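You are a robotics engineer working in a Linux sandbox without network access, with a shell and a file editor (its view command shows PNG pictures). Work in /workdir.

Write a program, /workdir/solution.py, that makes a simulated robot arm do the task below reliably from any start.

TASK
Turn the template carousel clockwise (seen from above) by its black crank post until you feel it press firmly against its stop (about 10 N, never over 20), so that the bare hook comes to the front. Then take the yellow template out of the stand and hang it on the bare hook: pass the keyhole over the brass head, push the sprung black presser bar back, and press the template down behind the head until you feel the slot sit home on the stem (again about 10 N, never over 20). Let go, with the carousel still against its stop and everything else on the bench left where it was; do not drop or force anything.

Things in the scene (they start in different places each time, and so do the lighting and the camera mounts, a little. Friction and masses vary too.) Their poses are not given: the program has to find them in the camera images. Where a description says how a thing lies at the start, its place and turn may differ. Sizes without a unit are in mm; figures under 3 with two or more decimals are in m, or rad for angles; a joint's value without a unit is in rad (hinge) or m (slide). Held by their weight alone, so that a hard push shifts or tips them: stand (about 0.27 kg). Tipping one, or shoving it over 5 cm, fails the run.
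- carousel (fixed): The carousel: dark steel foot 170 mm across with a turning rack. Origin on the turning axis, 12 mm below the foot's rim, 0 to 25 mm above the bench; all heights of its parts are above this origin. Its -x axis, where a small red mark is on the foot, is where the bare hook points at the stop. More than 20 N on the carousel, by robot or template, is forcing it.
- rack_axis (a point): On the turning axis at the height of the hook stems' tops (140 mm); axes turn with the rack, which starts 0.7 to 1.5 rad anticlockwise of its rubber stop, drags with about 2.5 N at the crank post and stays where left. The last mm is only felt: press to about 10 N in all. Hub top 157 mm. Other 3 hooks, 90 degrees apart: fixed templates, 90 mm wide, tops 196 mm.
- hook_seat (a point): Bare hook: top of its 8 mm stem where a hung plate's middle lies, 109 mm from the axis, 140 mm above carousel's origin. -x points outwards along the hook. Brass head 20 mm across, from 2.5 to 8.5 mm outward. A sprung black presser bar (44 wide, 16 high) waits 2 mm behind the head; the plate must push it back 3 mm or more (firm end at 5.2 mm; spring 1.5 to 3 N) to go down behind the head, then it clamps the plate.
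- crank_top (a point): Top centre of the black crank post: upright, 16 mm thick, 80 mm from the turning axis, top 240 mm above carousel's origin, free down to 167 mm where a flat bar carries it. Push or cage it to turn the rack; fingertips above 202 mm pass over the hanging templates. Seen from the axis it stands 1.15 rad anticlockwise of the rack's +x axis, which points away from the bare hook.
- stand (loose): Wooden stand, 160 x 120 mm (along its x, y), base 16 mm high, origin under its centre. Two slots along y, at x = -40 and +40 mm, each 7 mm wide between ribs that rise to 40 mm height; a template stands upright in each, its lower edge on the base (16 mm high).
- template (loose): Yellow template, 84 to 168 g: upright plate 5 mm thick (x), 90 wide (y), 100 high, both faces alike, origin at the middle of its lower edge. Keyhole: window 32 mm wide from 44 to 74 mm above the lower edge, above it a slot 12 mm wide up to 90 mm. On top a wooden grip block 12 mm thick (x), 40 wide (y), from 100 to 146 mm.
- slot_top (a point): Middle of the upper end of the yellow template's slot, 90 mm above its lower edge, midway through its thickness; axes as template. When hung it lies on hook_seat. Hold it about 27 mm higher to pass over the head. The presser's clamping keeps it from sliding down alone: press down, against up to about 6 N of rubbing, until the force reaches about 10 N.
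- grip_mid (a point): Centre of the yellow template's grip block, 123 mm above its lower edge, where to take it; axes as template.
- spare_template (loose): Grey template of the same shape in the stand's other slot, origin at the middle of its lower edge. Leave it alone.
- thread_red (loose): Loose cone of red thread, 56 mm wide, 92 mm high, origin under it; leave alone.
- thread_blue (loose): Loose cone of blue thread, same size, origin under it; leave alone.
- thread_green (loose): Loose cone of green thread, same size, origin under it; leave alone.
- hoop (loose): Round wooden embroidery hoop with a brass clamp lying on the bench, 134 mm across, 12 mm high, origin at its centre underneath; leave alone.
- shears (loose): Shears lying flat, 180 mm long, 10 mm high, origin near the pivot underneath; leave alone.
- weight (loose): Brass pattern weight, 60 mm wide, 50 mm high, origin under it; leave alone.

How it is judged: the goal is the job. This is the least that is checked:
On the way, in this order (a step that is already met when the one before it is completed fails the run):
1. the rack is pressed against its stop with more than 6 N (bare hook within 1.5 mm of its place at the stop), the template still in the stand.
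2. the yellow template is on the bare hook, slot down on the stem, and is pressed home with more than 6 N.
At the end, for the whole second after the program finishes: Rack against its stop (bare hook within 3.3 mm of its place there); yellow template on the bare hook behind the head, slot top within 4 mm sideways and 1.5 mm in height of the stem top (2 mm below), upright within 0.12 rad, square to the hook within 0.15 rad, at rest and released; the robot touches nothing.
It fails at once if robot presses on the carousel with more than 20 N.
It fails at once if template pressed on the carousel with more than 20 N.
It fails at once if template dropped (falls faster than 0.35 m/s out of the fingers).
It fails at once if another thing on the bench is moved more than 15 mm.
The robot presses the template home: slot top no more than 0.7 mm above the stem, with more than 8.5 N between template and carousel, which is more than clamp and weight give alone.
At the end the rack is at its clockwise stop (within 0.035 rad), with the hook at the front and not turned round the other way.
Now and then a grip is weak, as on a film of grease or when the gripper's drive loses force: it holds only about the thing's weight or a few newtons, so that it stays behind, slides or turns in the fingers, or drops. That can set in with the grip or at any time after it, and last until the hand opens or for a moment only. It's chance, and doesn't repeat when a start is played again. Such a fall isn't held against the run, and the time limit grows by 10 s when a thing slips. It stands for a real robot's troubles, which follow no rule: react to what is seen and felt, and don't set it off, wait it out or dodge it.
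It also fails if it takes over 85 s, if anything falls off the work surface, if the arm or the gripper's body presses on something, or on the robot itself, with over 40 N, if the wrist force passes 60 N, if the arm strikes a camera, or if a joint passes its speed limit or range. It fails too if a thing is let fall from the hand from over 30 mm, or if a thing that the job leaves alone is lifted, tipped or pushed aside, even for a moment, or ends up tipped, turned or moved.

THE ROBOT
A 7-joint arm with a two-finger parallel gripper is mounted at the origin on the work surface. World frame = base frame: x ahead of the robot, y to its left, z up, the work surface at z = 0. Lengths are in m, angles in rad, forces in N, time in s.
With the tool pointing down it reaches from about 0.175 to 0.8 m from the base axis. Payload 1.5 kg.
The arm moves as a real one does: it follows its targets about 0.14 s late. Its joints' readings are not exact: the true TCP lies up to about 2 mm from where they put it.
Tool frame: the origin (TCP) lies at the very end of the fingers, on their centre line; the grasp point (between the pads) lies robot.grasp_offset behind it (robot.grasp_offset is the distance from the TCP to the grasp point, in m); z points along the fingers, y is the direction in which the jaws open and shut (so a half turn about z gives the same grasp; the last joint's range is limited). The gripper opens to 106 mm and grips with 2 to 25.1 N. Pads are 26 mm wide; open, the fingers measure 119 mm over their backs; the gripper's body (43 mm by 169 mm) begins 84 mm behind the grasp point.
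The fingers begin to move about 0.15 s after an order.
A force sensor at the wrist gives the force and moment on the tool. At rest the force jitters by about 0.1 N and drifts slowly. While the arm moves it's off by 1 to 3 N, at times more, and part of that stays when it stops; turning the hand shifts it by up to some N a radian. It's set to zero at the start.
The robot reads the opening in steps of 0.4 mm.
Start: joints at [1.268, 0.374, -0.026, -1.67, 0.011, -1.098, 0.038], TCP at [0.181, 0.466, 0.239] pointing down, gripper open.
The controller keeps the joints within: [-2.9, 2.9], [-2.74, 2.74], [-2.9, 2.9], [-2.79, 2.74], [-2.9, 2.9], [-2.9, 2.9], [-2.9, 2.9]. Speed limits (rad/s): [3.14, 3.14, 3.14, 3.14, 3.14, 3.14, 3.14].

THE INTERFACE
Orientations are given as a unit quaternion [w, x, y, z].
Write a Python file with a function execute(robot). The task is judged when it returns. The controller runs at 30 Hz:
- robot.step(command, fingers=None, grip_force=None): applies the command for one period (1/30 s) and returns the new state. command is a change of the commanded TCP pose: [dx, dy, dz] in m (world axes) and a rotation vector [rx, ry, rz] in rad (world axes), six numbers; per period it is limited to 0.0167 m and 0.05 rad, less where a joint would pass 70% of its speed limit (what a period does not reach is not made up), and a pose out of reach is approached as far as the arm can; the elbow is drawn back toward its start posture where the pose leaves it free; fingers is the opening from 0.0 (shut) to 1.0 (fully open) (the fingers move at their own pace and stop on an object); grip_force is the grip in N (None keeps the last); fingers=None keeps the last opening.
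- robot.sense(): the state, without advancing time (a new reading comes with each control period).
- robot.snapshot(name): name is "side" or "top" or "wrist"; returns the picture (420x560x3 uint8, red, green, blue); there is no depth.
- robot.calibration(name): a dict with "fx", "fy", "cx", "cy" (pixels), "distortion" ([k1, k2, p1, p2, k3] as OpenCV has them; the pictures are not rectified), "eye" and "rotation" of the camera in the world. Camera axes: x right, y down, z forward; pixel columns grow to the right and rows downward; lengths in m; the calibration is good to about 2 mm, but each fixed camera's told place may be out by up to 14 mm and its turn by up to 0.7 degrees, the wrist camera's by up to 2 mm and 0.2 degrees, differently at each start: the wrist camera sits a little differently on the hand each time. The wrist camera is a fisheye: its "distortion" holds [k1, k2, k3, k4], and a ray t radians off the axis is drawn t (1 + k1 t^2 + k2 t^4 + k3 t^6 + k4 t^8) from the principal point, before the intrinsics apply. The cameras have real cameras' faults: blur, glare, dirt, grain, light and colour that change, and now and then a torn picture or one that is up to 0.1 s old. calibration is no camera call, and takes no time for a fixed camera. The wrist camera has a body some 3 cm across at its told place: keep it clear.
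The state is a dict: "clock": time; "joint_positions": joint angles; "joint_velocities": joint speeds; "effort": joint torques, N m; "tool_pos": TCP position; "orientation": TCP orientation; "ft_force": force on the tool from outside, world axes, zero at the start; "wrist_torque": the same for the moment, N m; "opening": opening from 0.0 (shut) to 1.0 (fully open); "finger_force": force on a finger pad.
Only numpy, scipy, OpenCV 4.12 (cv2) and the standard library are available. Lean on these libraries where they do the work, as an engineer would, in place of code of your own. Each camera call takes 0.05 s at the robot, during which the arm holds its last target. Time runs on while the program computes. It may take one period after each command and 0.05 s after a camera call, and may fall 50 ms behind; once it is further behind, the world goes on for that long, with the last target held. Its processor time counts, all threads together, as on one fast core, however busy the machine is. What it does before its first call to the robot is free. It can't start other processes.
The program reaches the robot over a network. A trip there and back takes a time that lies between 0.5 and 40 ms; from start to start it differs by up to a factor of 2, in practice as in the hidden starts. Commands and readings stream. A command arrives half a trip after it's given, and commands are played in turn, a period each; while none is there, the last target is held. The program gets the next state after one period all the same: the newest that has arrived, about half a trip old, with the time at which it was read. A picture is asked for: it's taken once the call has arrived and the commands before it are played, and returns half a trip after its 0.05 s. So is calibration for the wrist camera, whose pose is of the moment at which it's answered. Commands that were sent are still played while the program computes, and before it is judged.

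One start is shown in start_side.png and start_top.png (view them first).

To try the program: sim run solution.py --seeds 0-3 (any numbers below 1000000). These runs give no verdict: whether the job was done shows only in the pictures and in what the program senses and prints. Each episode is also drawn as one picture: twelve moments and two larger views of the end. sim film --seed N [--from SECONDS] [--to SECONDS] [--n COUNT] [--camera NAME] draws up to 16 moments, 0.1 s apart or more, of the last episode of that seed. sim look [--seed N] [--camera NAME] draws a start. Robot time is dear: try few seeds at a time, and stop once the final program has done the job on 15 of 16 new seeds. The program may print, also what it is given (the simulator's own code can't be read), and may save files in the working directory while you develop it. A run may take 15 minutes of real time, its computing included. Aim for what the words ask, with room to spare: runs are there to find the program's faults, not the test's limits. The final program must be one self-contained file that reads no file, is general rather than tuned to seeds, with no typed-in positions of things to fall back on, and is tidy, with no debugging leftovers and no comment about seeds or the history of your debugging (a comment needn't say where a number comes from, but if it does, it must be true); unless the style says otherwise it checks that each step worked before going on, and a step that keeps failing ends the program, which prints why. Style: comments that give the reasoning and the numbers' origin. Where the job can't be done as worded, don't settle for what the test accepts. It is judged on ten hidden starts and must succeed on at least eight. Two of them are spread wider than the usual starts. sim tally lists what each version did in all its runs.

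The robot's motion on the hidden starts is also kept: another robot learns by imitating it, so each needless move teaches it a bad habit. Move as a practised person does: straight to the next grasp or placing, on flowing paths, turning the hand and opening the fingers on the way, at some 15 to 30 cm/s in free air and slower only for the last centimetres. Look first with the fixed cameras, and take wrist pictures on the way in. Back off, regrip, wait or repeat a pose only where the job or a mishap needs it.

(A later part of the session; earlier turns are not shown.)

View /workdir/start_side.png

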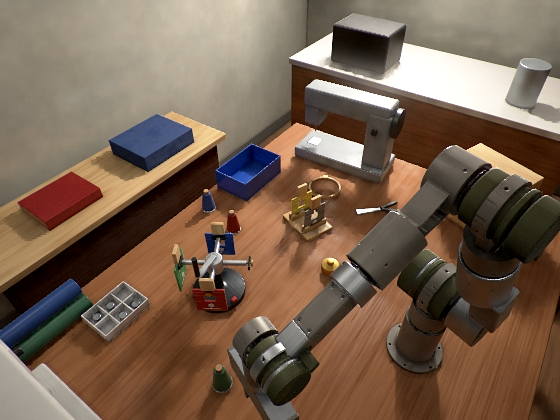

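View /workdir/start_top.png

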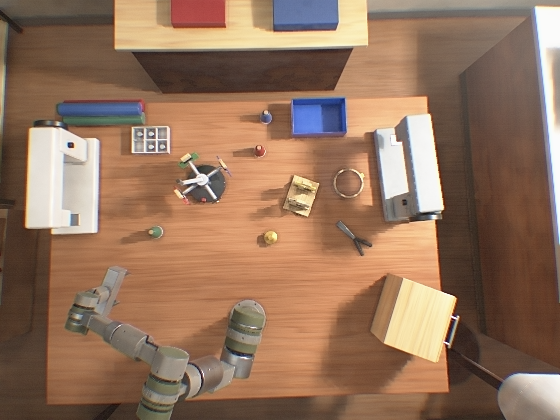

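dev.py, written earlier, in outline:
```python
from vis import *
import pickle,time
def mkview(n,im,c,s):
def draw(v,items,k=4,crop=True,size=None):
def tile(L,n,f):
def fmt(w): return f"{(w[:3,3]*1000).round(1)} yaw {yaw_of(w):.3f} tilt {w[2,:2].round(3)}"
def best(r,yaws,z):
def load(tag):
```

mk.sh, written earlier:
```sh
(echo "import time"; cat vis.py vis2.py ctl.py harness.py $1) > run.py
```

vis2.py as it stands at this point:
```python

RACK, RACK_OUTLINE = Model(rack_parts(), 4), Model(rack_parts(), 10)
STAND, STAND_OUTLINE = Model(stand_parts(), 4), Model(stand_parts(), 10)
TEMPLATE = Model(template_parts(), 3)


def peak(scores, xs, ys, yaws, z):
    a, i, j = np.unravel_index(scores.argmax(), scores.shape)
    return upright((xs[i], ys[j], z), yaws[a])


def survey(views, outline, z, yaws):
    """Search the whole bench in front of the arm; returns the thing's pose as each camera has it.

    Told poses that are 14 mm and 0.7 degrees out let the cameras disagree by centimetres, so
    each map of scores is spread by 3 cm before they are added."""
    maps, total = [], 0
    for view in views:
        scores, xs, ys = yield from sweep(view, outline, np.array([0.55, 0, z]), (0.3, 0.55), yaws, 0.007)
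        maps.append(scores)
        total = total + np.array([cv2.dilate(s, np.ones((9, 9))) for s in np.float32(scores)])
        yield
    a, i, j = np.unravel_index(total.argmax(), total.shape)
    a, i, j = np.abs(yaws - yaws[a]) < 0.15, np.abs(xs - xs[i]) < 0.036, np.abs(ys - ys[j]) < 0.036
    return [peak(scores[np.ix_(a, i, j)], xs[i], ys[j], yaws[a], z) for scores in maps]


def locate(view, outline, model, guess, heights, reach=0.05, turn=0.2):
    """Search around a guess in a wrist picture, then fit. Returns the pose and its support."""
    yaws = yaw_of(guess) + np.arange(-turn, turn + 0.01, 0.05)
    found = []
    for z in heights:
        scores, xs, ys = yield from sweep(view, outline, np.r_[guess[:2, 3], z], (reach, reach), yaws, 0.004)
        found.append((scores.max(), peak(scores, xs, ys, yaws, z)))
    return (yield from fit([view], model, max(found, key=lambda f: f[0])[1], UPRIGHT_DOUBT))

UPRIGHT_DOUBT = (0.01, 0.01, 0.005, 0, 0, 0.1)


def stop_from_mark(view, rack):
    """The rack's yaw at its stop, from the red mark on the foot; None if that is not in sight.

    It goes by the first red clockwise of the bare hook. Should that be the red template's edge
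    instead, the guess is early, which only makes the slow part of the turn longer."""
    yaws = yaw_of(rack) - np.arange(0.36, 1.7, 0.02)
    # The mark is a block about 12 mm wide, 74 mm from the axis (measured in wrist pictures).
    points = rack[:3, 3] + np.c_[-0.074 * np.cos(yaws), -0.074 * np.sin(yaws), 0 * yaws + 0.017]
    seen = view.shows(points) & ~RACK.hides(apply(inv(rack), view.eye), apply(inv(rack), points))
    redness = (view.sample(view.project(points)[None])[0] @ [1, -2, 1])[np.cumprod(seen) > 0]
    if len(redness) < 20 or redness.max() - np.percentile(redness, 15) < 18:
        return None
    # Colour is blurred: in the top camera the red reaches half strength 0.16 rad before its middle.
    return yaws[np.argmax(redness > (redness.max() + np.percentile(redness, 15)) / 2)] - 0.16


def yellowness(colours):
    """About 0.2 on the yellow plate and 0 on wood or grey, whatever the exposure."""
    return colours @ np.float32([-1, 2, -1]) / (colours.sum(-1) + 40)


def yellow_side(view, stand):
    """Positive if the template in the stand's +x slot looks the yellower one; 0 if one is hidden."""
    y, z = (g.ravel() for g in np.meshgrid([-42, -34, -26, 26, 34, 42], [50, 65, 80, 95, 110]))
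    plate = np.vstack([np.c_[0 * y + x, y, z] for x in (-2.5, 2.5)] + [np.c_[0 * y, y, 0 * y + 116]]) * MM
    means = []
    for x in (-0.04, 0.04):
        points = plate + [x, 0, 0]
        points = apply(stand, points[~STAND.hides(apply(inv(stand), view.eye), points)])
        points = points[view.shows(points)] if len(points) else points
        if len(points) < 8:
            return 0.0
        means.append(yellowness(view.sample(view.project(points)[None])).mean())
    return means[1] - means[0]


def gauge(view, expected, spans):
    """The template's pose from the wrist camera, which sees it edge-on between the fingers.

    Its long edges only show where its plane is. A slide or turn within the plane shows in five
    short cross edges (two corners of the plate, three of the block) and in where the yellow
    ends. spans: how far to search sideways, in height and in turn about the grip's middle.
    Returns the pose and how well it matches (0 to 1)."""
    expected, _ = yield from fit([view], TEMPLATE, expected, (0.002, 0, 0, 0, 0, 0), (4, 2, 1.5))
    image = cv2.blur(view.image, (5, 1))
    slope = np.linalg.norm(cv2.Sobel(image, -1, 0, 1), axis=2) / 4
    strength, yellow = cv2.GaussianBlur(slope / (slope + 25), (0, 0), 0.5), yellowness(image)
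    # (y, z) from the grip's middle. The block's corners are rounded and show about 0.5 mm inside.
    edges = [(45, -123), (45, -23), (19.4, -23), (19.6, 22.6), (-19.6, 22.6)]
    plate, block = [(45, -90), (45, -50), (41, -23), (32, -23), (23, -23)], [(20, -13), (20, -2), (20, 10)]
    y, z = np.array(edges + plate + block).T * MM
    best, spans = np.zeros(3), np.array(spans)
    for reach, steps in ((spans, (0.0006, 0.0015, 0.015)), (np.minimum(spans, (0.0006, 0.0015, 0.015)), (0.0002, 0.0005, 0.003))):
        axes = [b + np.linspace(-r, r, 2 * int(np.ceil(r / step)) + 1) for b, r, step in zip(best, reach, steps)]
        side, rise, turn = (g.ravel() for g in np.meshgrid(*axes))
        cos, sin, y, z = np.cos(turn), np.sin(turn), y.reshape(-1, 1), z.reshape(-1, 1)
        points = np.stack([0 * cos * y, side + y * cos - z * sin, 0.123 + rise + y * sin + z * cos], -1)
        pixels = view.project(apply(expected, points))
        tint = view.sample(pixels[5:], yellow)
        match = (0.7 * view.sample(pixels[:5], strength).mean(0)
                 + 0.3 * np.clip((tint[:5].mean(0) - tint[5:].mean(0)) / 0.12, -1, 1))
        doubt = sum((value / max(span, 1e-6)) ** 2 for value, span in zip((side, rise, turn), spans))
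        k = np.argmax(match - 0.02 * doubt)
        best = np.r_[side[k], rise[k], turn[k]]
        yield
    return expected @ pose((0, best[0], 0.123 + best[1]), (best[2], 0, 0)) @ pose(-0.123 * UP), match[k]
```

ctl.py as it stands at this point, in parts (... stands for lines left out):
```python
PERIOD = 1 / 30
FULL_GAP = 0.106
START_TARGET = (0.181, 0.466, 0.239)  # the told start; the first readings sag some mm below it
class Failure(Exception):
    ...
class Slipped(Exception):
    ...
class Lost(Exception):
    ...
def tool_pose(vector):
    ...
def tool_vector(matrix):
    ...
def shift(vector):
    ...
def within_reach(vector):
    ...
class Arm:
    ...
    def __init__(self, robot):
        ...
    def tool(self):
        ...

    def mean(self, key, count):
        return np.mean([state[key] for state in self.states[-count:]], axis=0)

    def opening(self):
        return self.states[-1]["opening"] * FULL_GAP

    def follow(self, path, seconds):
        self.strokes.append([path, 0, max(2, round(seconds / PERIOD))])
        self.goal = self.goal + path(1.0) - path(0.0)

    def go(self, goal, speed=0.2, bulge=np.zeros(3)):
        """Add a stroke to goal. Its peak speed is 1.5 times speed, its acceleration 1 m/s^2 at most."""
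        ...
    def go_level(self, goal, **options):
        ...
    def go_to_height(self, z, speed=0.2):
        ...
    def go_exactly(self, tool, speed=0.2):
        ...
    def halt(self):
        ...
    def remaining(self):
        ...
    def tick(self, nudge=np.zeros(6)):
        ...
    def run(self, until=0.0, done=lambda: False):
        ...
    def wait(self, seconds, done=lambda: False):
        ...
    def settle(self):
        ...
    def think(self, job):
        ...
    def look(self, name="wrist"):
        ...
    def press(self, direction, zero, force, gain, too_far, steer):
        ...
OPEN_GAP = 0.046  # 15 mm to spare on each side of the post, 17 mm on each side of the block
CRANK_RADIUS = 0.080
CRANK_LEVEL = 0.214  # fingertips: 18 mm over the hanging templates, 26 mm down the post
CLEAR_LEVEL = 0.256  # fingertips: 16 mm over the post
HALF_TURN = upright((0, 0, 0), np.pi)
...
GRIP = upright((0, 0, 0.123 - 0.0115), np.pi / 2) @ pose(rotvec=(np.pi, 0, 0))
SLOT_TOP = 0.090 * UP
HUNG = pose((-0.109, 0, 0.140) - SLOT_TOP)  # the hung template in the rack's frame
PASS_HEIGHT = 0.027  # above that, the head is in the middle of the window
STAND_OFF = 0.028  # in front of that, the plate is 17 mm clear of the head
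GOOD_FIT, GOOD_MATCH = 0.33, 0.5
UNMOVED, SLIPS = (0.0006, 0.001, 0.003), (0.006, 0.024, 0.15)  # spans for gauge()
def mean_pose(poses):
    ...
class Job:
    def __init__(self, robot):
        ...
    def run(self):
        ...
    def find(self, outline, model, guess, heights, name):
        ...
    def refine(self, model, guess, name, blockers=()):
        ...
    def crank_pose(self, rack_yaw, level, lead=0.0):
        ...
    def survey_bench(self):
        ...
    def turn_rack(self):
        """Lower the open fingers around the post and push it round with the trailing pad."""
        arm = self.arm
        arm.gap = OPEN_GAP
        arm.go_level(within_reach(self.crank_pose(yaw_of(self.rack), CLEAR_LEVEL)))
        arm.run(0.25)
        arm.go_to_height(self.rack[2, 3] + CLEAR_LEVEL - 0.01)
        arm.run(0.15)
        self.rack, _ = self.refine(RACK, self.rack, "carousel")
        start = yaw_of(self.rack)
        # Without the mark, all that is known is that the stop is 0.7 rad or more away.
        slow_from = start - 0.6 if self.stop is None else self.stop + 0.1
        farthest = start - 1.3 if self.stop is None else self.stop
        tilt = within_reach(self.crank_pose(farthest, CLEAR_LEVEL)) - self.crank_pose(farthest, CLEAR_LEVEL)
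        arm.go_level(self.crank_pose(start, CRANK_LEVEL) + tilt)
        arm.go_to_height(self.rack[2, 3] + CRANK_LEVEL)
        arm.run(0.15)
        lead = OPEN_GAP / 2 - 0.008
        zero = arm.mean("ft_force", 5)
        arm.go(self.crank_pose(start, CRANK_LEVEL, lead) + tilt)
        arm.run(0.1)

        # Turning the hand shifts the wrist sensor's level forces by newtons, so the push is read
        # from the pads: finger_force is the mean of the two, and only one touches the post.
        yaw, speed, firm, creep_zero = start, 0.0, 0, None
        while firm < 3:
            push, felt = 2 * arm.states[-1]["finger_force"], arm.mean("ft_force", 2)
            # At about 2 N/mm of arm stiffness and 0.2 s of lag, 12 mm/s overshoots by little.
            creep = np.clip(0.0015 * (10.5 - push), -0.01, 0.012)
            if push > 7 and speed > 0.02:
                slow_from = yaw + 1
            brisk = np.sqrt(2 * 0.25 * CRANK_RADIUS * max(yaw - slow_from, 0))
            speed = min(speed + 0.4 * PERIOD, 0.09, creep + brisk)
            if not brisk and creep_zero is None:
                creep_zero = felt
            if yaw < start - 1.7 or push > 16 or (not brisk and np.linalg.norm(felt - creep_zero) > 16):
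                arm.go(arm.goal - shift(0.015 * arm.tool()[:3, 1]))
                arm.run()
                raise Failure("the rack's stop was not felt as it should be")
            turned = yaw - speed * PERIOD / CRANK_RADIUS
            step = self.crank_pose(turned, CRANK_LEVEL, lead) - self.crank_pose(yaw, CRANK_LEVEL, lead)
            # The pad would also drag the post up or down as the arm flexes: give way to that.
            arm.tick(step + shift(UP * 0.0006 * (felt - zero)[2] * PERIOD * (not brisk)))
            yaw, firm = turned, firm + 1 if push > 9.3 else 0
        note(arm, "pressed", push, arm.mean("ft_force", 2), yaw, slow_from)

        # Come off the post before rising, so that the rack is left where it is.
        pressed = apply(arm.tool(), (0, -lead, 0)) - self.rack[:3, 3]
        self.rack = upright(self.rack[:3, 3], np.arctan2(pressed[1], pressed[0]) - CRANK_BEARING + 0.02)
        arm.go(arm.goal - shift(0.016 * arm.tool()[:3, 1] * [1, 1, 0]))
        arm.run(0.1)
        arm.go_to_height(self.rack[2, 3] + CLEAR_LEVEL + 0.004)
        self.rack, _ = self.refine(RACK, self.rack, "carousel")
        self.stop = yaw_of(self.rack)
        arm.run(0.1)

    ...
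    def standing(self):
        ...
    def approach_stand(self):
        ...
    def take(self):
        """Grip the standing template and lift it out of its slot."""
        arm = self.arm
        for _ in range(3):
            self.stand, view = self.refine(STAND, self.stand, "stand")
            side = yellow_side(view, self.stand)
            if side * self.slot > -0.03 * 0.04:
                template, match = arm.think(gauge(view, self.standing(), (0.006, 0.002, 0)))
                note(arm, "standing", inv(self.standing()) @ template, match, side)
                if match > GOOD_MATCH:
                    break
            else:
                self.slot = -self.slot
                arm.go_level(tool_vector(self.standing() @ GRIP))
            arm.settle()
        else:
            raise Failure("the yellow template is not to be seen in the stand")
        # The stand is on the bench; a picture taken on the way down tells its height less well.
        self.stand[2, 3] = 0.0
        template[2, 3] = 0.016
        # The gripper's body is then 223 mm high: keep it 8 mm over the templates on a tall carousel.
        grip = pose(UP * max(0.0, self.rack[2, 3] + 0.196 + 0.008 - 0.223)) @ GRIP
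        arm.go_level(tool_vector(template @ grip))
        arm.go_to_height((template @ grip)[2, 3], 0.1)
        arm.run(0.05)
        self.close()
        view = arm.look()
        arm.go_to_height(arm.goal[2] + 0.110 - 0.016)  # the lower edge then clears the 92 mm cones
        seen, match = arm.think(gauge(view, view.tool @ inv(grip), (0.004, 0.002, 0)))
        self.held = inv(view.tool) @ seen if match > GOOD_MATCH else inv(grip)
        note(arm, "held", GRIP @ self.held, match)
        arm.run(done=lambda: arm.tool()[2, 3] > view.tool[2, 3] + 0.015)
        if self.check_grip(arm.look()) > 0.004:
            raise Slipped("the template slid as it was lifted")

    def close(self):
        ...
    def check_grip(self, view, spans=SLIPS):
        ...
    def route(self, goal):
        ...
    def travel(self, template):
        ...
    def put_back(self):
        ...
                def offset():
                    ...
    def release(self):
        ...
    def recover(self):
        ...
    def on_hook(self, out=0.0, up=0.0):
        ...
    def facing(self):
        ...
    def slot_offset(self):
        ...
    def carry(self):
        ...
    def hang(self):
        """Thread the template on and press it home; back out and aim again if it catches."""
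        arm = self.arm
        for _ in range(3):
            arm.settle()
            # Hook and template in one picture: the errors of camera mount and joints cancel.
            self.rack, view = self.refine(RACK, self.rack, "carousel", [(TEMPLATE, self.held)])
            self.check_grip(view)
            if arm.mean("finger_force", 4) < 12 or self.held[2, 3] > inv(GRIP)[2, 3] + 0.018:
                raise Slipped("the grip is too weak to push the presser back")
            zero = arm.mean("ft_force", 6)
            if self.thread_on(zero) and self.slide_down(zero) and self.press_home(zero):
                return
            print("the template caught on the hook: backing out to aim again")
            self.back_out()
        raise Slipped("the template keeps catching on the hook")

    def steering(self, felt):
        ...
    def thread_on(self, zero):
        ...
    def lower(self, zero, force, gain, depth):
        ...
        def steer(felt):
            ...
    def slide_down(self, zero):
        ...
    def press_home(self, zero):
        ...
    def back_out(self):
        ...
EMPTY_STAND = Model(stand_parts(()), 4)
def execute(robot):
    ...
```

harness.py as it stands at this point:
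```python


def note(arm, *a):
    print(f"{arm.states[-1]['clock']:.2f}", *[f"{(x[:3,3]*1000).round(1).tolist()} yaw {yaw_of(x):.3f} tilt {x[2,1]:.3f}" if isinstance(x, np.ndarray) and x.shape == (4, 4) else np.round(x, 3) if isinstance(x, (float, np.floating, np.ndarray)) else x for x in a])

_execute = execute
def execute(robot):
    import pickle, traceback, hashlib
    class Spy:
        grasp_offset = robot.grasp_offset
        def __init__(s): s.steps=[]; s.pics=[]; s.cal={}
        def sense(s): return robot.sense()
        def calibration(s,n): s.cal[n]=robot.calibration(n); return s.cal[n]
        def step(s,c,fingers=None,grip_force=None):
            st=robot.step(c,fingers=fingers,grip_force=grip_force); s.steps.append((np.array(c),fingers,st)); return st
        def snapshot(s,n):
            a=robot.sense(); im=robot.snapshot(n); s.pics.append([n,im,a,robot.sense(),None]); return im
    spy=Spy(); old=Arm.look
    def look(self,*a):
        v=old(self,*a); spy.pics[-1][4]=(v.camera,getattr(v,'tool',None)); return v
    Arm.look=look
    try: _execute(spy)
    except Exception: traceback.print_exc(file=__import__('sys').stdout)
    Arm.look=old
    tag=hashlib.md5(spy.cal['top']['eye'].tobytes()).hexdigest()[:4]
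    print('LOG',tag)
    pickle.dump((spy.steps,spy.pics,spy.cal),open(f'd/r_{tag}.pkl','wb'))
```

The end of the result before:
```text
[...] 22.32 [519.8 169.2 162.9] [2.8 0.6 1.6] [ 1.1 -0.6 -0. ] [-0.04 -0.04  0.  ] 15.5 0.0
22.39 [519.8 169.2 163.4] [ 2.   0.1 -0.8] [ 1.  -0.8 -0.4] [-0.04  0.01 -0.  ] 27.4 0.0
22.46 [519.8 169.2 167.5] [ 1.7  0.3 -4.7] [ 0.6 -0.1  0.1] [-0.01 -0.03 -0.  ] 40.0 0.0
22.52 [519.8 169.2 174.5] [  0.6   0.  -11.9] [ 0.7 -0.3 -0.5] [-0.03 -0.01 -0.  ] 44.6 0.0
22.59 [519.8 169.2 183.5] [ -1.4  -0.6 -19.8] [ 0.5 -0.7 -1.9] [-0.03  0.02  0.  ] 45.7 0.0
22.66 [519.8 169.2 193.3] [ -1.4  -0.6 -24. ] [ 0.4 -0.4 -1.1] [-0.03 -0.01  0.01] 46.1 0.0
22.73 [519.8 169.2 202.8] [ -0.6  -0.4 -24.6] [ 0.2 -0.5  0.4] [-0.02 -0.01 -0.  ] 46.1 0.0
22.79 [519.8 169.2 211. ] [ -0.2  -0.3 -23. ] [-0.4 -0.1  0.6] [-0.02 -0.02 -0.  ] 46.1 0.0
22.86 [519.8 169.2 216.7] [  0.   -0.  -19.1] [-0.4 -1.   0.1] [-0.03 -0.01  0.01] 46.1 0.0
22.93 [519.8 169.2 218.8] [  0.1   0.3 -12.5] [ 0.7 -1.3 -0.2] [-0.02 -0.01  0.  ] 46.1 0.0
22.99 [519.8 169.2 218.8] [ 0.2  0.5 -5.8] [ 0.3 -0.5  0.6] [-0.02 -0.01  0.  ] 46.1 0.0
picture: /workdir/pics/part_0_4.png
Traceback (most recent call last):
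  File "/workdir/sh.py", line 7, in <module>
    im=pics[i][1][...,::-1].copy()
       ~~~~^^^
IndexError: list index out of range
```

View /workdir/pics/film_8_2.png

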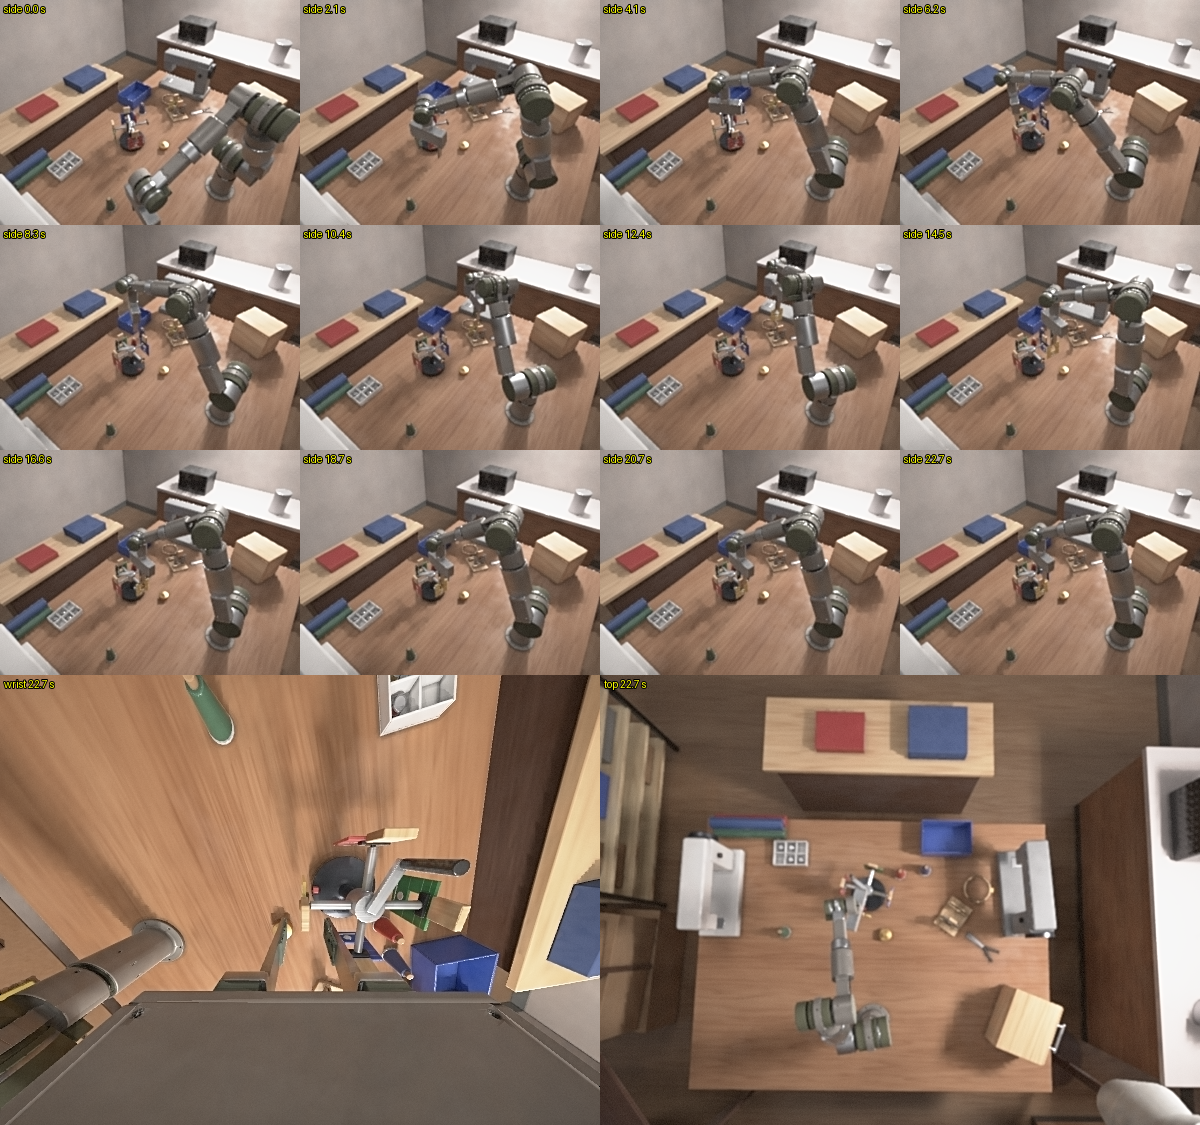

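```bash
cd /workdir; python3 - <<'E'
s=open('vis2.py').read()
s=s.replace("half strength 0.16 rad before its middle","half strength about 0.12 rad before the stop").replace("/ 2)] - 0.16","/ 2)] - 0.12")
open('vis2.py','w').write(s)
s=open('ctl.py').read()
s=s.replace("self.stop + 0.1\n","self.stop + 0.07\n")
s=s.replace("""    def follow(self, path""","""    def weak(self):
        return self.mean("finger_force", 2) < 12

    def follow(self, path""")
s=s.replace("""view.tool[2, 3] + 0.015)
        if self.check_grip(arm.look()) > 0.004:""","""view.tool[2, 3] + 0.015 or arm.weak())
        if arm.weak() or self.check_grip(arm.look()) > 0.004:""")
s=s.replace("""if arm.mean("finger_force", 4) < 12 or""","if arm.weak() or")
open('ctl.py','w').write(s)
s=open('harness.py').read()
s=s.replace("    print('LOG',tag)","""    W=[(round(st['clock'],2),round(st['finger_force'],1)) for c,f,st in spy.steps if f==0 and 10<st['opening']*106<14 and 0.5<st['finger_force']<20]
    print('LOG',tag,'weak',W[:3],W[-1:],len(W))""")
open('harness.py','w').write(s)
E
sh mk.sh; sim run run.py --seeds 30-41 > o1; grep -v -E "drawn|stands|coarse|standing|closed|slid False|route" o1 | cut -c1-150
```

```text
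seed 30: ran (22.56 s, 0.27 s of it while the program computed)
  peaks (forces smoothed over 0.04 s; joint_speed as a share of its limit): {'wrist_N': 13.12, 'joint_speed': 0.54}
  printed:
    2.23 carousel [543.4, 220.1, 1.3] yaw 1.381 tilt -0.000 0.413
    2.83 carousel [544.3, 220.3, 0.9] yaw 1.387 tilt -0.000 0.589
    5.99 pressed 9.74 [-9.356  3.387  0.488] -0.035 0.118
    6.35 carousel [544.5, 220.9, 1.3] yaw 0.056 tilt 0.000 0.634
    9.71 stand [481.5, -381.3, -1.9] yaw 0.138 tilt 0.000 0.613
    9.71 side 0.119 0.04
    10.41 stand [481.5, -379.4, -2.0] yaw 0.141 tilt 0.000 0.656
    11.50 held [-0.5, -0.6, 0.0] yaw 0.000 tilt 0.000 0.727
    12.03 grip [0.1, -0.0, -0.0] yaw -0.000 tilt 0.000 0.775 [0.1, -0.2, 0.5] yaw -0.000 tilt -0.003 0.777
    15.56 carousel [544.7, 220.3, 0.6] yaw 0.054 tilt 0.000 0.627
    15.62 grip [-0.2, -0.0, 0.5] yaw -0.000 tilt 0.000 0.733 [-0.2, 0.8, 0.0] yaw -0.000 tilt 0.012 0.746
    17.29 in True [ 2.285  0.122 26.625] [-4.575 -0.027 -0.07 ]
    19.89 home True [ 0.931 -0.348  1.098] [-4.718 -0.616 11.494]
    21.18 carousel [544.3, 220.7, 0.9] yaw 0.055 tilt 0.000 0.624
    21.22 hung [-0.2, 0.2, 0.0] yaw -0.000 tilt 0.009 0.681
    LOG ba7d weak [] [] 0
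seed 31: ran (21.32 s, 0.32 s of it while the program computed)
  peaks (forces smoothed over 0.04 s; joint_speed as a share of its limit): {'wrist_N': 13.16, 'joint_speed': 0.43}
  printed:
    3.13 carousel [643.3, 63.2, 16.3] yaw 1.221 tilt -0.000 0.453
    3.62 carousel [642.6, 63.5, 16.8] yaw 1.225 tilt -0.000 0.514
    6.58 pressed 9.978 [-9.866  3.348  2.923] -0.114 0.026
    6.93 carousel [644.7, 62.0, 17.2] yaw -0.017 tilt 0.000 0.655
    9.05 stand [379.5, -221.6, 0.2] yaw -2.478 tilt 0.000 0.457
    9.05 side -0.081 -0.04
    9.80 stand [382.1, -220.2, -2.2] yaw -2.464 tilt 0.000 0.631
    10.88 held [1.0, 0.8, 0.0] yaw -0.000 tilt 0.000 0.663
    11.37 grip [0.0, 0.0, -0.0] yaw -0.000 tilt -0.000 0.694 [0.0, -0.3, 0.5] yaw -0.000 tilt -0.006 0.702
    13.48 carousel [641.6, 59.5, 16.4] yaw -0.019 tilt 0.000 0.613
    13.55 grip [0.1, 0.6, -1.0] yaw -0.000 tilt -0.000 0.646 [0.1, 0.6, -5.5] yaw -0.000 tilt 0.015 0.723
    15.85 in True [ 2.668 -0.03  26.648] [-4.77e+00 -2.00e-03 -3.02e-01]
    18.72 home True [ 0.245 -0.048 -1.93 ] [-4.561  0.681 10.801]
    19.97 carousel [641.6, 59.8, 16.5] yaw -0.018 tilt 0.000 0.607
    20.00 hung [0.2, 0.2, -1.5] yaw 0.000 tilt -0.003 0.667
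    LOG e917 weak [] [] 0
seed 32: ran (21.67 s, 0.29 s of it while the program computed)
  peaks (forces smoothed over 0.04 s; joint_speed as a share of its limit): {'wrist_N': 12.57, 'joint_speed': 0.4}
  printed:
    2.88 carousel [627.9, 112.9, 21.2] yaw 1.207 tilt -0.000 0.49
    3.41 carousel [629.1, 112.9, 22.0] yaw 1.221 tilt -0.000 0.534
    6.78 pressed 9.641 [-8.324  5.734 -0.626] -0.33 -0.177
    7.14 carousel [630.5, 114.0, 22.5] yaw -0.231 tilt 0.000 0.668
    9.53 stand [487.6, -226.4, -2.1] yaw 0.407 tilt 0.000 0.511
    9.53 side -0.144 -0.04
    10.32 stand [488.1, -228.1, -0.6] yaw 0.414 tilt 0.000 0.694
    11.43 held [-0.8, -0.4, -4.0] yaw -0.000 tilt 0.000 0.755
    11.95 grip [0.2, 0.2, 0.5] yaw -0.000 tilt 0.000 0.783 [0.2, 1.6, 6.5] yaw -0.000 tilt 0.000 0.812
    14.54 carousel [629.9, 113.1, 21.9] yaw -0.234 tilt 0.000 0.663
    14.61 grip [-0.1, -0.0, 0.0] yaw -0.000 tilt 0.000 0.831 [-0.1, 0.9, 1.5] yaw -0.000 tilt 0.006 0.836
    16.27 in True [ 2.34   0.136 26.661] [-4.322  1.299  0.073]
    19.01 home True [ 0.087  0.053 -0.647] [-4.508  0.655 10.29 ]
    20.30 carousel [629.7, 113.7, 22.2] yaw -0.233 tilt 0.000 0.637
    20.33 hung [-0.2, -0.5, -1.5] yaw 0.000 tilt -0.000 0.797
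    LOG 63ab weak [] [] 0
seed 33: ran (21.72 s, 0.29 s of it while the program computed)
  peaks (forces smoothed over 0.04 s; joint_speed as a share of its limit): {'wrist_N': 11.45, 'joint_speed': 0.33}
  printed:
    3.00 carousel [687.9, 181.7, 21.4] yaw 1.019 tilt 0.000 0.518
    3.44 carousel [688.5, 181.5, 21.7] yaw 1.020 tilt 0.000 0.609
    6.71 pressed 9.629 [-9.332  3.897  2.597] -0.256 -0.074
    7.05 carousel [691.9, 182.0, 22.2] yaw -0.149 tilt 0.000 0.64
    9.56 stand [606.4, -243.8, -3.4] yaw 0.001 tilt 0.000 0.64
    9.56 side -0.114 -0.04
    10.33 stand [609.1, -239.1, -0.8] yaw -0.008 tilt 0.000 0.55
    11.41 held [-0.6, -0.2, -3.2] yaw 0.000 tilt 0.000 0.809
    11.88 grip [-0.0, -0.0, 0.0] yaw -0.000 tilt 0.000 0.827 [-0.0, 1.0, -1.0] yaw -0.000 tilt 0.015 0.831
    14.69 carousel [690.9, 181.8, 21.8] yaw -0.154 tilt 0.000 0.644
    14.76 grip [-0.0, -0.0, -0.0] yaw 0.000 tilt -0.000 0.807 [-0.0, -0.0, -0.0] yaw 0.000 tilt -0.000 0.807
    16.43 in True [ 1.91   0.258 26.595] [-4.477  0.178 -0.732]
    19.12 home True [-0.348 -0.141  0.537] [-4.474 -0.068 10.378]
    20.37 carousel [690.7, 182.3, 22.1] yaw -0.152 tilt 0.000 0.676
    20.40 hung [-0.1, -0.4, -1.0] yaw 0.000 tilt 0.000 0.84
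    LOG aa71 weak [(11.23, 1.0)] [(11.23, 1.0)] 1
seed 34: ran (21.78 s, 0.27 s of it while the program computed)
  peaks (forces smoothed over 0.04 s; joint_speed as a share of its limit): {'wrist_N': 12.11, 'joint_speed': 0.44}
  printed:
    2.51 carousel [590.1, 178.4, 3.9] yaw 1.176 tilt -0.000 0.432
    3.06 carousel [587.9, 180.4, 6.9] yaw 1.183 tilt -0.000 0.602
    6.06 pressed 9.829 [-9.542  3.042  3.709] 0.009 0.172
    6.41 carousel [587.7, 181.3, 6.2] yaw 0.092 tilt -0.000 0.666
    8.89 stand [483.3, -216.4, -2.3] yaw -0.259 tilt -0.000 0.572
    8.89 side 0.092 0.04
    9.62 stand [482.3, -218.6, -0.7] yaw -0.272 tilt -0.000 0.563
    10.70 held [-1.3, -0.6, 1.0] yaw -0.000 tilt 0.000 0.822
    11.18 grip [-0.3, 0.2, 0.0] yaw -0.000 tilt 0.000 0.776 [-0.3, 1.3, -1.0] yaw -0.000 tilt 0.012 0.8
    14.63 carousel [587.7, 180.7, 6.5] yaw 0.088 tilt 0.000 0.654
    14.70 grip [0.2, -0.2, -0.0] yaw -0.000 tilt 0.000 0.699 [0.2, 0.7, 0.0] yaw -0.000 tilt 0.006 0.721
    16.33 in True [ 1.95   0.028 26.701] [-5.057 -0.766  0.196]
    19.13 home True [-0.233 -0.111 -0.395] [-4.57  -0.357 10.741]
    20.42 carousel [587.8, 181.1, 6.5] yaw 0.089 tilt 0.000 0.653
    20.45 hung [-0.5, 0.8, -0.5] yaw -0.000 tilt 0.009 0.657
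    LOG adba weak [] [] 0
seed 35: ran (21.76 s, 0.28 s of it while the program computed)
  peaks (forces smoothed over 0.04 s; joint_speed as a share of its limit): {'wrist_N': 11.82, 'joint_speed': 0.38}
  printed:
    2.58 carousel [614.9, 203.4, 21.6] yaw 1.042 tilt 0.000 0.448
    3.04 carousel [616.1, 202.7, 20.7] yaw 1.049 tilt 0.000 0.634
    5.74 pressed 9.736 [-9.773  1.612  1.793] 0.179 0.336
    6.09 carousel [617.0, 202.8, 22.1] yaw 0.271 tilt 0.000 0.623
    9.34 stand [484.4, -374.7, -1.5] yaw 0.202 tilt -0.000 0.557
    9.34 side 0.087 0.04
    10.12 stand [484.4, -374.9, -8.2] yaw 0.206 tilt -0.000 0.636
    11.21 held [-0.3, 0.0, -3.1] yaw -0.000 tilt -0.000 0.69
    11.69 grip [0.1, 0.0, -0.0] yaw -0.000 tilt -0.000 0.668 [0.1, -0.5, -1.0] yaw -0.000 tilt -0.003 0.678
    14.78 carousel [617.0, 203.3, 21.6] yaw 0.269 tilt 0.000 0.643
    14.84 grip [-0.0, -0.2, -0.0] yaw -0.000 tilt 0.000 0.691 [-0.0, 0.4, -3.0] yaw -0.000 tilt 0.015 0.709
    16.54 in True [ 2.408  0.087 26.679] [-4.649 -1.005  0.169]
    19.14 home True [ 0.762 -0.026  0.847] [-4.636 -0.391 10.297]
    20.39 carousel [617.0, 203.4, 21.6] yaw 0.269 tilt 0.000 0.66
    20.43 hung [-0.2, 1.5, 0.0] yaw -0.000 tilt 0.018 0.676
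    LOG 6b09 weak [] [] 0
seed 36: ran (21.9 s, 0.31 s of it while the program computed)
  peaks (forces smoothed over 0.04 s; joint_speed as a share of its limit): {'wrist_N': 10.98, 'joint_speed': 0.37}
  printed:
    2.93 carousel [684.8, 201.4, 20.8] yaw 1.187 tilt 0.000 0.461
    3.38 carousel [684.6, 200.4, 20.5] yaw 1.187 tilt 0.000 0.531
    6.47 pressed 9.889 [-9.982  4.118  3.494] -0.156 -0.0
    6.82 carousel [687.2, 200.7, 21.6] yaw -0.056 tilt 0.000 0.676
    9.57 stand [607.8, -266.0, -4.0] yaw -0.343 tilt 0.000 0.654
    9.57 side -0.091 -0.04
    10.35 stand [608.2, -263.8, -10.1] yaw -0.341 tilt 0.000 0.617
    11.43 held [0.1, 0.8, -2.6] yaw -0.000 tilt 0.000 0.671
    11.91 grip [-0.1, -0.0, -0.0] yaw 0.000 tilt 0.000 0.643 [-0.1, 1.0, -1.0] yaw 0.000 tilt 0.018 0.681
    14.66 carousel [686.6, 200.8, 20.9] yaw -0.059 tilt 0.000 0.617
    14.72 grip [-0.0, -0.0, -0.0] yaw -0.000 tilt 0.000 0.629 [-0.0, 0.9, -1.5] yaw -0.000 tilt 0.021 0.653
    16.32 in True [ 2.177  0.071 26.653] [-4.35   0.308 -0.195]
    19.26 home True [ 0.27   0.33  -1.114] [-3.524  0.188  9.992]
    20.54 carousel [686.3, 201.2, 21.2] yaw -0.059 tilt 0.000 0.631
    20.57 hung [-0.4, -0.3, -2.0] yaw 0.000 tilt 0.012 0.634
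    LOG d19e weak [] [] 0
seed 37: ran (20.83 s, 0.3 s of it while the program computed)
  peaks (forces smoothed over 0.04 s; joint_speed as a share of its limit): {'wrist_N': 11.51, 'joint_speed': 0.35}
  printed:
    3.39 carousel [688.7, 38.0, -1.0] yaw 1.072 tilt 0.000 0.497
    3.98 carousel [688.0, 38.4, 0.4] yaw 1.081 tilt 0.000 0.647
    6.84 pressed 9.785 [-9.193  3.614  2.   ] 0.032 0.195
    7.18 carousel [688.7, 38.3, 0.2] yaw 0.122 tilt 0.000 0.673
    9.57 stand [390.3, -251.3, -0.8] yaw -0.139 tilt -0.000 0.563
    9.57 side 0.169 0.04
    10.24 stand [389.3, -253.4, 0.1] yaw -0.149 tilt -0.000 0.619
    11.32 held [-1.2, -0.8, -1.0] yaw -0.000 tilt 0.000 0.767
    11.80 grip [0.0, -0.0, -0.0] yaw -0.000 tilt 0.000 0.74 [0.0, 1.0, -0.5] yaw -0.000 tilt 0.009 0.757
    13.75 carousel [688.4, 38.2, 0.9] yaw 0.118 tilt 0.000 0.64
    13.82 grip [-0.0, 0.0, -0.0] yaw -0.000 tilt 0.000 0.656 [-0.0, 0.9, 0.0] yaw -0.000 tilt 0.009 0.68
    15.48 in True [ 2.009 -0.255 26.735] [-4.604 -0.798 -0.029]
    18.15 home True [ 0.184 -0.04  -0.426] [-4.595  0.569 10.308]
    19.47 carousel [688.4, 38.5, 1.0] yaw 0.120 tilt 0.000 0.655
    19.50 hung [-0.1, 1.1, -0.5] yaw -0.000 tilt 0.006 0.72
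    LOG 662a weak [] [] 0
seed 38: ran (21.11 s, 0.28 s of it while the program computed)
  peaks (forces smoothed over 0.04 s; joint_speed as a share of its limit): {'wrist_N': 12.3, 'joint_speed': 0.47}
  printed:
    2.94 carousel [616.9, 88.0, 19.0] yaw 1.525 tilt -0.000 0.469
    3.46 carousel [618.1, 88.1, 18.2] yaw 1.528 tilt -0.000 0.549
    6.53 pressed 10.177 [-10.282   2.296   3.478] 0.008 0.142
    6.88 carousel [617.4, 88.1, 18.4] yaw 0.080 tilt 0.000 0.63
    9.39 stand [405.9, -270.0, -2.1] yaw -0.397 tilt 0.000 0.622
    9.39 side -0.131 -0.04
    10.14 stand [406.5, -270.1, -1.1] yaw -0.394 tilt 0.000 0.637
    11.22 held [-0.1, -0.6, 0.0] yaw -0.000 tilt 0.000 0.822
    11.71 grip [0.0, -0.0, 0.0] yaw -0.000 tilt 0.000 0.804 [0.0, 1.4, 0.5] yaw -0.000 tilt 0.015 0.809
    13.89 carousel [617.6, 87.4, 18.6] yaw 0.078 tilt 0.000 0.647
    13.96 grip [0.0, -0.2, 0.5] yaw -0.000 tilt -0.000 0.798 [0.0, 0.6, -0.5] yaw -0.000 tilt 0.009 0.81
    15.62 in True [ 2.57   0.139 26.654] [-5.125  0.065  0.716]
    18.46 home True [ 0.708  0.045 -0.646] [-4.875  0.579 11.   ]
    19.74 carousel [617.7, 88.0, 18.5] yaw 0.078 tilt 0.000 0.642
    19.77 hung [-0.5, 0.6, -2.0] yaw -0.000 tilt 0.012 0.821
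    LOG 88c0 weak [] [] 0
seed 39: ran (21.05 s, 0.24 s of it while the program computed)
  peaks (forces smoothed over 0.04 s; joint_speed as a share of its limit): {'wrist_N': 13.02, 'joint_speed': 0.38}
  printed:
    2.74 carousel [616.0, 133.9, 2.7] yaw 1.044 tilt -0.000 0.489
    3.29 carousel [617.9, 132.7, 3.9] yaw 1.051 tilt -0.000 0.548
    6.49 pressed 9.696 [-8.944  4.114  3.48 ] -0.213 -0.033
    6.85 carousel [619.8, 132.5, 3.4] yaw -0.116 tilt 0.000 0.677
    9.30 stand [425.8, -263.3, -3.6] yaw -2.517 tilt -0.000 0.389
    9.30 side -0.08 -0.04
    10.02 stand [425.0, -263.5, -1.3] yaw -2.506 tilt 0.000 0.612
    11.10 held [0.3, 1.3, 0.5] yaw -0.000 tilt 0.000 0.637
    11.58 grip [-0.2, 0.0, -0.0] yaw -0.000 tilt 0.000 0.683 [-0.2, -0.8, 0.0] yaw -0.000 tilt -0.006 0.701
    14.00 carousel [618.3, 130.8, 3.0] yaw -0.117 tilt 0.000 0.595
    14.07 grip [-0.1, -0.0, 0.0] yaw -0.000 tilt 0.000 0.658 [-0.1, -0.4, -0.5] yaw -0.000 tilt 0.006 0.681
    15.70 in True [ 2.5520e+00 -6.0000e-03  2.6592e+01] [-4.703  0.547 -0.341]
    18.37 home True [ 0.568 -0.152 -0.201] [-4.784  0.423 10.435]
    19.68 carousel [618.1, 131.0, 3.1] yaw -0.116 tilt 0.000 0.613
    19.72 hung [0.0, -1.2, 0.5] yaw -0.000 tilt -0.009 0.592
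    LOG 92c6 weak [] [] 0
seed 40: ran (22.78 s, 0.28 s of it while the program computed)
  peaks (forces smoothed over 0.04 s; joint_speed as a share of its limit): {'wrist_N': 11.19, 'joint_speed': 0.35}
  printed:
    2.83 carousel [647.8, 179.7, 21.3] yaw 0.988 tilt 0.000 0.573
    3.27 carousel [644.8, 180.9, 21.2] yaw 0.990 tilt 0.000 0.55
    6.74 pressed 9.479 [-8.618  4.32   2.97 ] -0.367 -0.18
    7.06 carousel [646.3, 182.7, 22.1] yaw -0.263 tilt 0.000 0.692
    10.18 stand [492.0, -327.4, -2.8] yaw -0.331 tilt 0.000 0.541
    10.18 side -0.135 -0.04
    10.96 stand [492.2, -326.6, -4.7] yaw -0.346 tilt 0.000 0.497
    12.04 held [-1.4, 0.2, -3.6] yaw 0.000 tilt 0.000 0.855
    12.53 grip [-0.6, 0.2, -0.0] yaw -0.000 tilt -0.000 0.824 [-0.6, 0.5, 0.5] yaw -0.000 tilt -0.000 0.828
    15.84 carousel [645.4, 182.1, 21.7] yaw -0.264 tilt 0.000 0.648
    15.91 grip [0.2, 0.0, -0.0] yaw -0.000 tilt -0.000 0.776 [0.2, 0.1, -0.5] yaw -0.000 tilt 0.006 0.783
    17.57 in True [ 2.376  0.238 26.682] [-4.308  1.425 -0.689]
    20.18 home True [0.443 0.139 0.907] [-4.463  0.223 10.502]
    21.43 carousel [645.5, 182.4, 21.9] yaw -0.264 tilt 0.000 0.682
    21.46 hung [-0.2, -1.9, 1.5] yaw 0.000 tilt -0.015 0.744
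    LOG e497 weak [] [] 0
seed 41: ran (22.52 s, 0.3 s of it while the program computed)
  peaks (forces smoothed over 0.04 s; joint_speed as a share of its limit): {'wrist_N': 11.32, 'joint_speed': 0.49}
  printed:
    2.76 carousel [645.6, 166.1, 4.2] yaw 1.576 tilt -0.000 0.491
    3.30 carousel [644.2, 166.4, 4.8] yaw 1.578 tilt -0.000 0.612
    6.57 pressed 9.857 [-9.701  2.655  3.688] 0.099 0.263
    6.91 carousel [646.0, 167.3, 4.7] yaw 0.197 tilt -0.000 0.66
    10.22 stand [423.6, -376.0, 0.4] yaw -0.151 tilt -0.000 0.7
    10.22 side 0.116 0.04
    10.94 stand [423.5, -375.3, -1.0] yaw -0.153 tilt -0.000 0.704
    12.02 held [-0.6, -0.6, 2.0] yaw -0.000 tilt -0.000 0.73
    12.46 grip [-0.0, -0.0, 0.0] yaw -0.000 tilt 0.000 0.684 [-0.0, 1.0, -0.5] yaw -0.000 tilt 0.012 0.727
    15.51 carousel [645.1, 167.4, 4.8] yaw 0.195 tilt 0.000 0.68
    15.57 grip [0.0, -0.0, 0.5] yaw -0.000 tilt 0.000 0.696 [0.0, 1.1, 0.5] yaw -0.000 tilt 0.009 0.714
    17.21 in True [ 2.171  0.127 26.643] [-4.406 -0.75  -1.065]
    19.88 home True [ 0.172  0.007 -0.092] [-4.613  0.021 10.448]
    21.16 carousel [645.2, 167.6, 4.9] yaw 0.195 tilt 0.000 0.692
    21.19 hung [-0.1, 0.8, -0.5] yaw 0.000 tilt 0.006 0.673
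    LOG dff6 weak [(11.84, 1.0)] [(11.84, 1.0)] 1
12 run
```

```bash
cd /workdir; cat > t9.py <<'E'
from dev import *
import re
exec(open('vis2.py').read())
txt=open('o1').read(); rows=[]
P=np.full((900,1800,3),255,np.uint8)
for n,blk in enumerate(txt.split('seed ')[1:13]):
    tag=re.search(r'LOG (\w+)',blk).group(1); st,V=load(tag)
    def P_(name,k):
        m=re.findall(name+r' \[(.*?)\] yaw (\S+)',blk)[k]; return upright(np.array(eval(m[0]))*MM,float(m[1]))
    rack=P_('carousel',3); stand=P_(' stand',1); stand[2,3]=0
    th=float(re.search(r'(\S+) home',blk).group(1)); s=min(st,key=lambda x:abs(x[2]['clock']-th))[2]
    true=(rack[2,3]+.05-(s['tool_pos'][2]-.1115))*1000   # template height relative to nominal grip
    v=V[7]; S,q=finish(fit([v],STAND,stand,UPRIGHT_DOUBT)); a=(S[2,3]+.016-(v.tool[2,3]-.1115))*1000
    o=[a]
    for k in (7,8,9):
        v=V[k]; e=v.tool@inv(GRIP)@pose(UP*a*MM); p,q=finish(gauge(v,e,(.004,.004,0))); o.append((GRIP@inv(v.tool)@p)[2,3]*1000)
    o.append((.016-(V[7].tool[2,3]-.1115))*1000)
    rows.append(np.array(o)-true); print(tag,round(true,1),rows[-1].round(1))
    if n<3:
        t=np.array([x[2]['clock'] for x in st]); X=np.array([x[2]['tool_pos'] for x in st]); sp=np.linalg.norm(np.diff(X,axis=0),axis=1)/np.diff(t)
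        cv2.polylines(P,[np.int32(np.c_[t[1:]*78,n*300+290-sp*700])],False,(0,0,0)); cv2.polylines(P,[np.int32(np.c_[t*78,n*300+290-X[:,2]*700])],False,(0,0,255))
        for v in V: cv2.line(P,(int(v.t*78),n*300+280),(int(v.t*78),n*300+300),(255,0,0),2)
print(np.mean(rows,0),np.std(rows,0)); cv2.imwrite('d/v.png',P)
E
OMP_NUM_THREADS=1 python3 t9.py
```

View /workdir/d/v.png

```text
ba7d -0.6 [-0.3  2.4  2.7  3.2  0.8]
e917 -3.5 [2.9 5.6 5.6 2.4 4.3]
63ab -2.9 [-0.6  1.2  2.   0.7 -0.6]
aa71 -3.7 [-0.2  2.5  2.5  2.5  0.5]
adba 1.4 [-1.5  1.6  1.6  1.3 -1. ]
6b09 -3.9 [-0.6  0.2  0.2  0.2  1. ]
d19e -1.5 [-2.3  0.4 -0.1  0.4 -1. ]
662a -0.6 [-0.7  1.4  1.4 -0.7  0.7]
88c0 1.2 [-0.7  1.5  1.5  1.5 -0.8]
92c6 0.7 [-0.7  1.1  1.1 -2.1  0.1]
e497 -4.5 [0.8 2.5 2.1 1.3 1.6]
dff6 2.6 [-2.   1.5  1.5  2.  -2.2]
[-0.49528854  1.82415591  1.85193368  1.06026702  0.28889566] [1.29497508 1.32996428 1.37612592 1.41718663 1.57196788]
```

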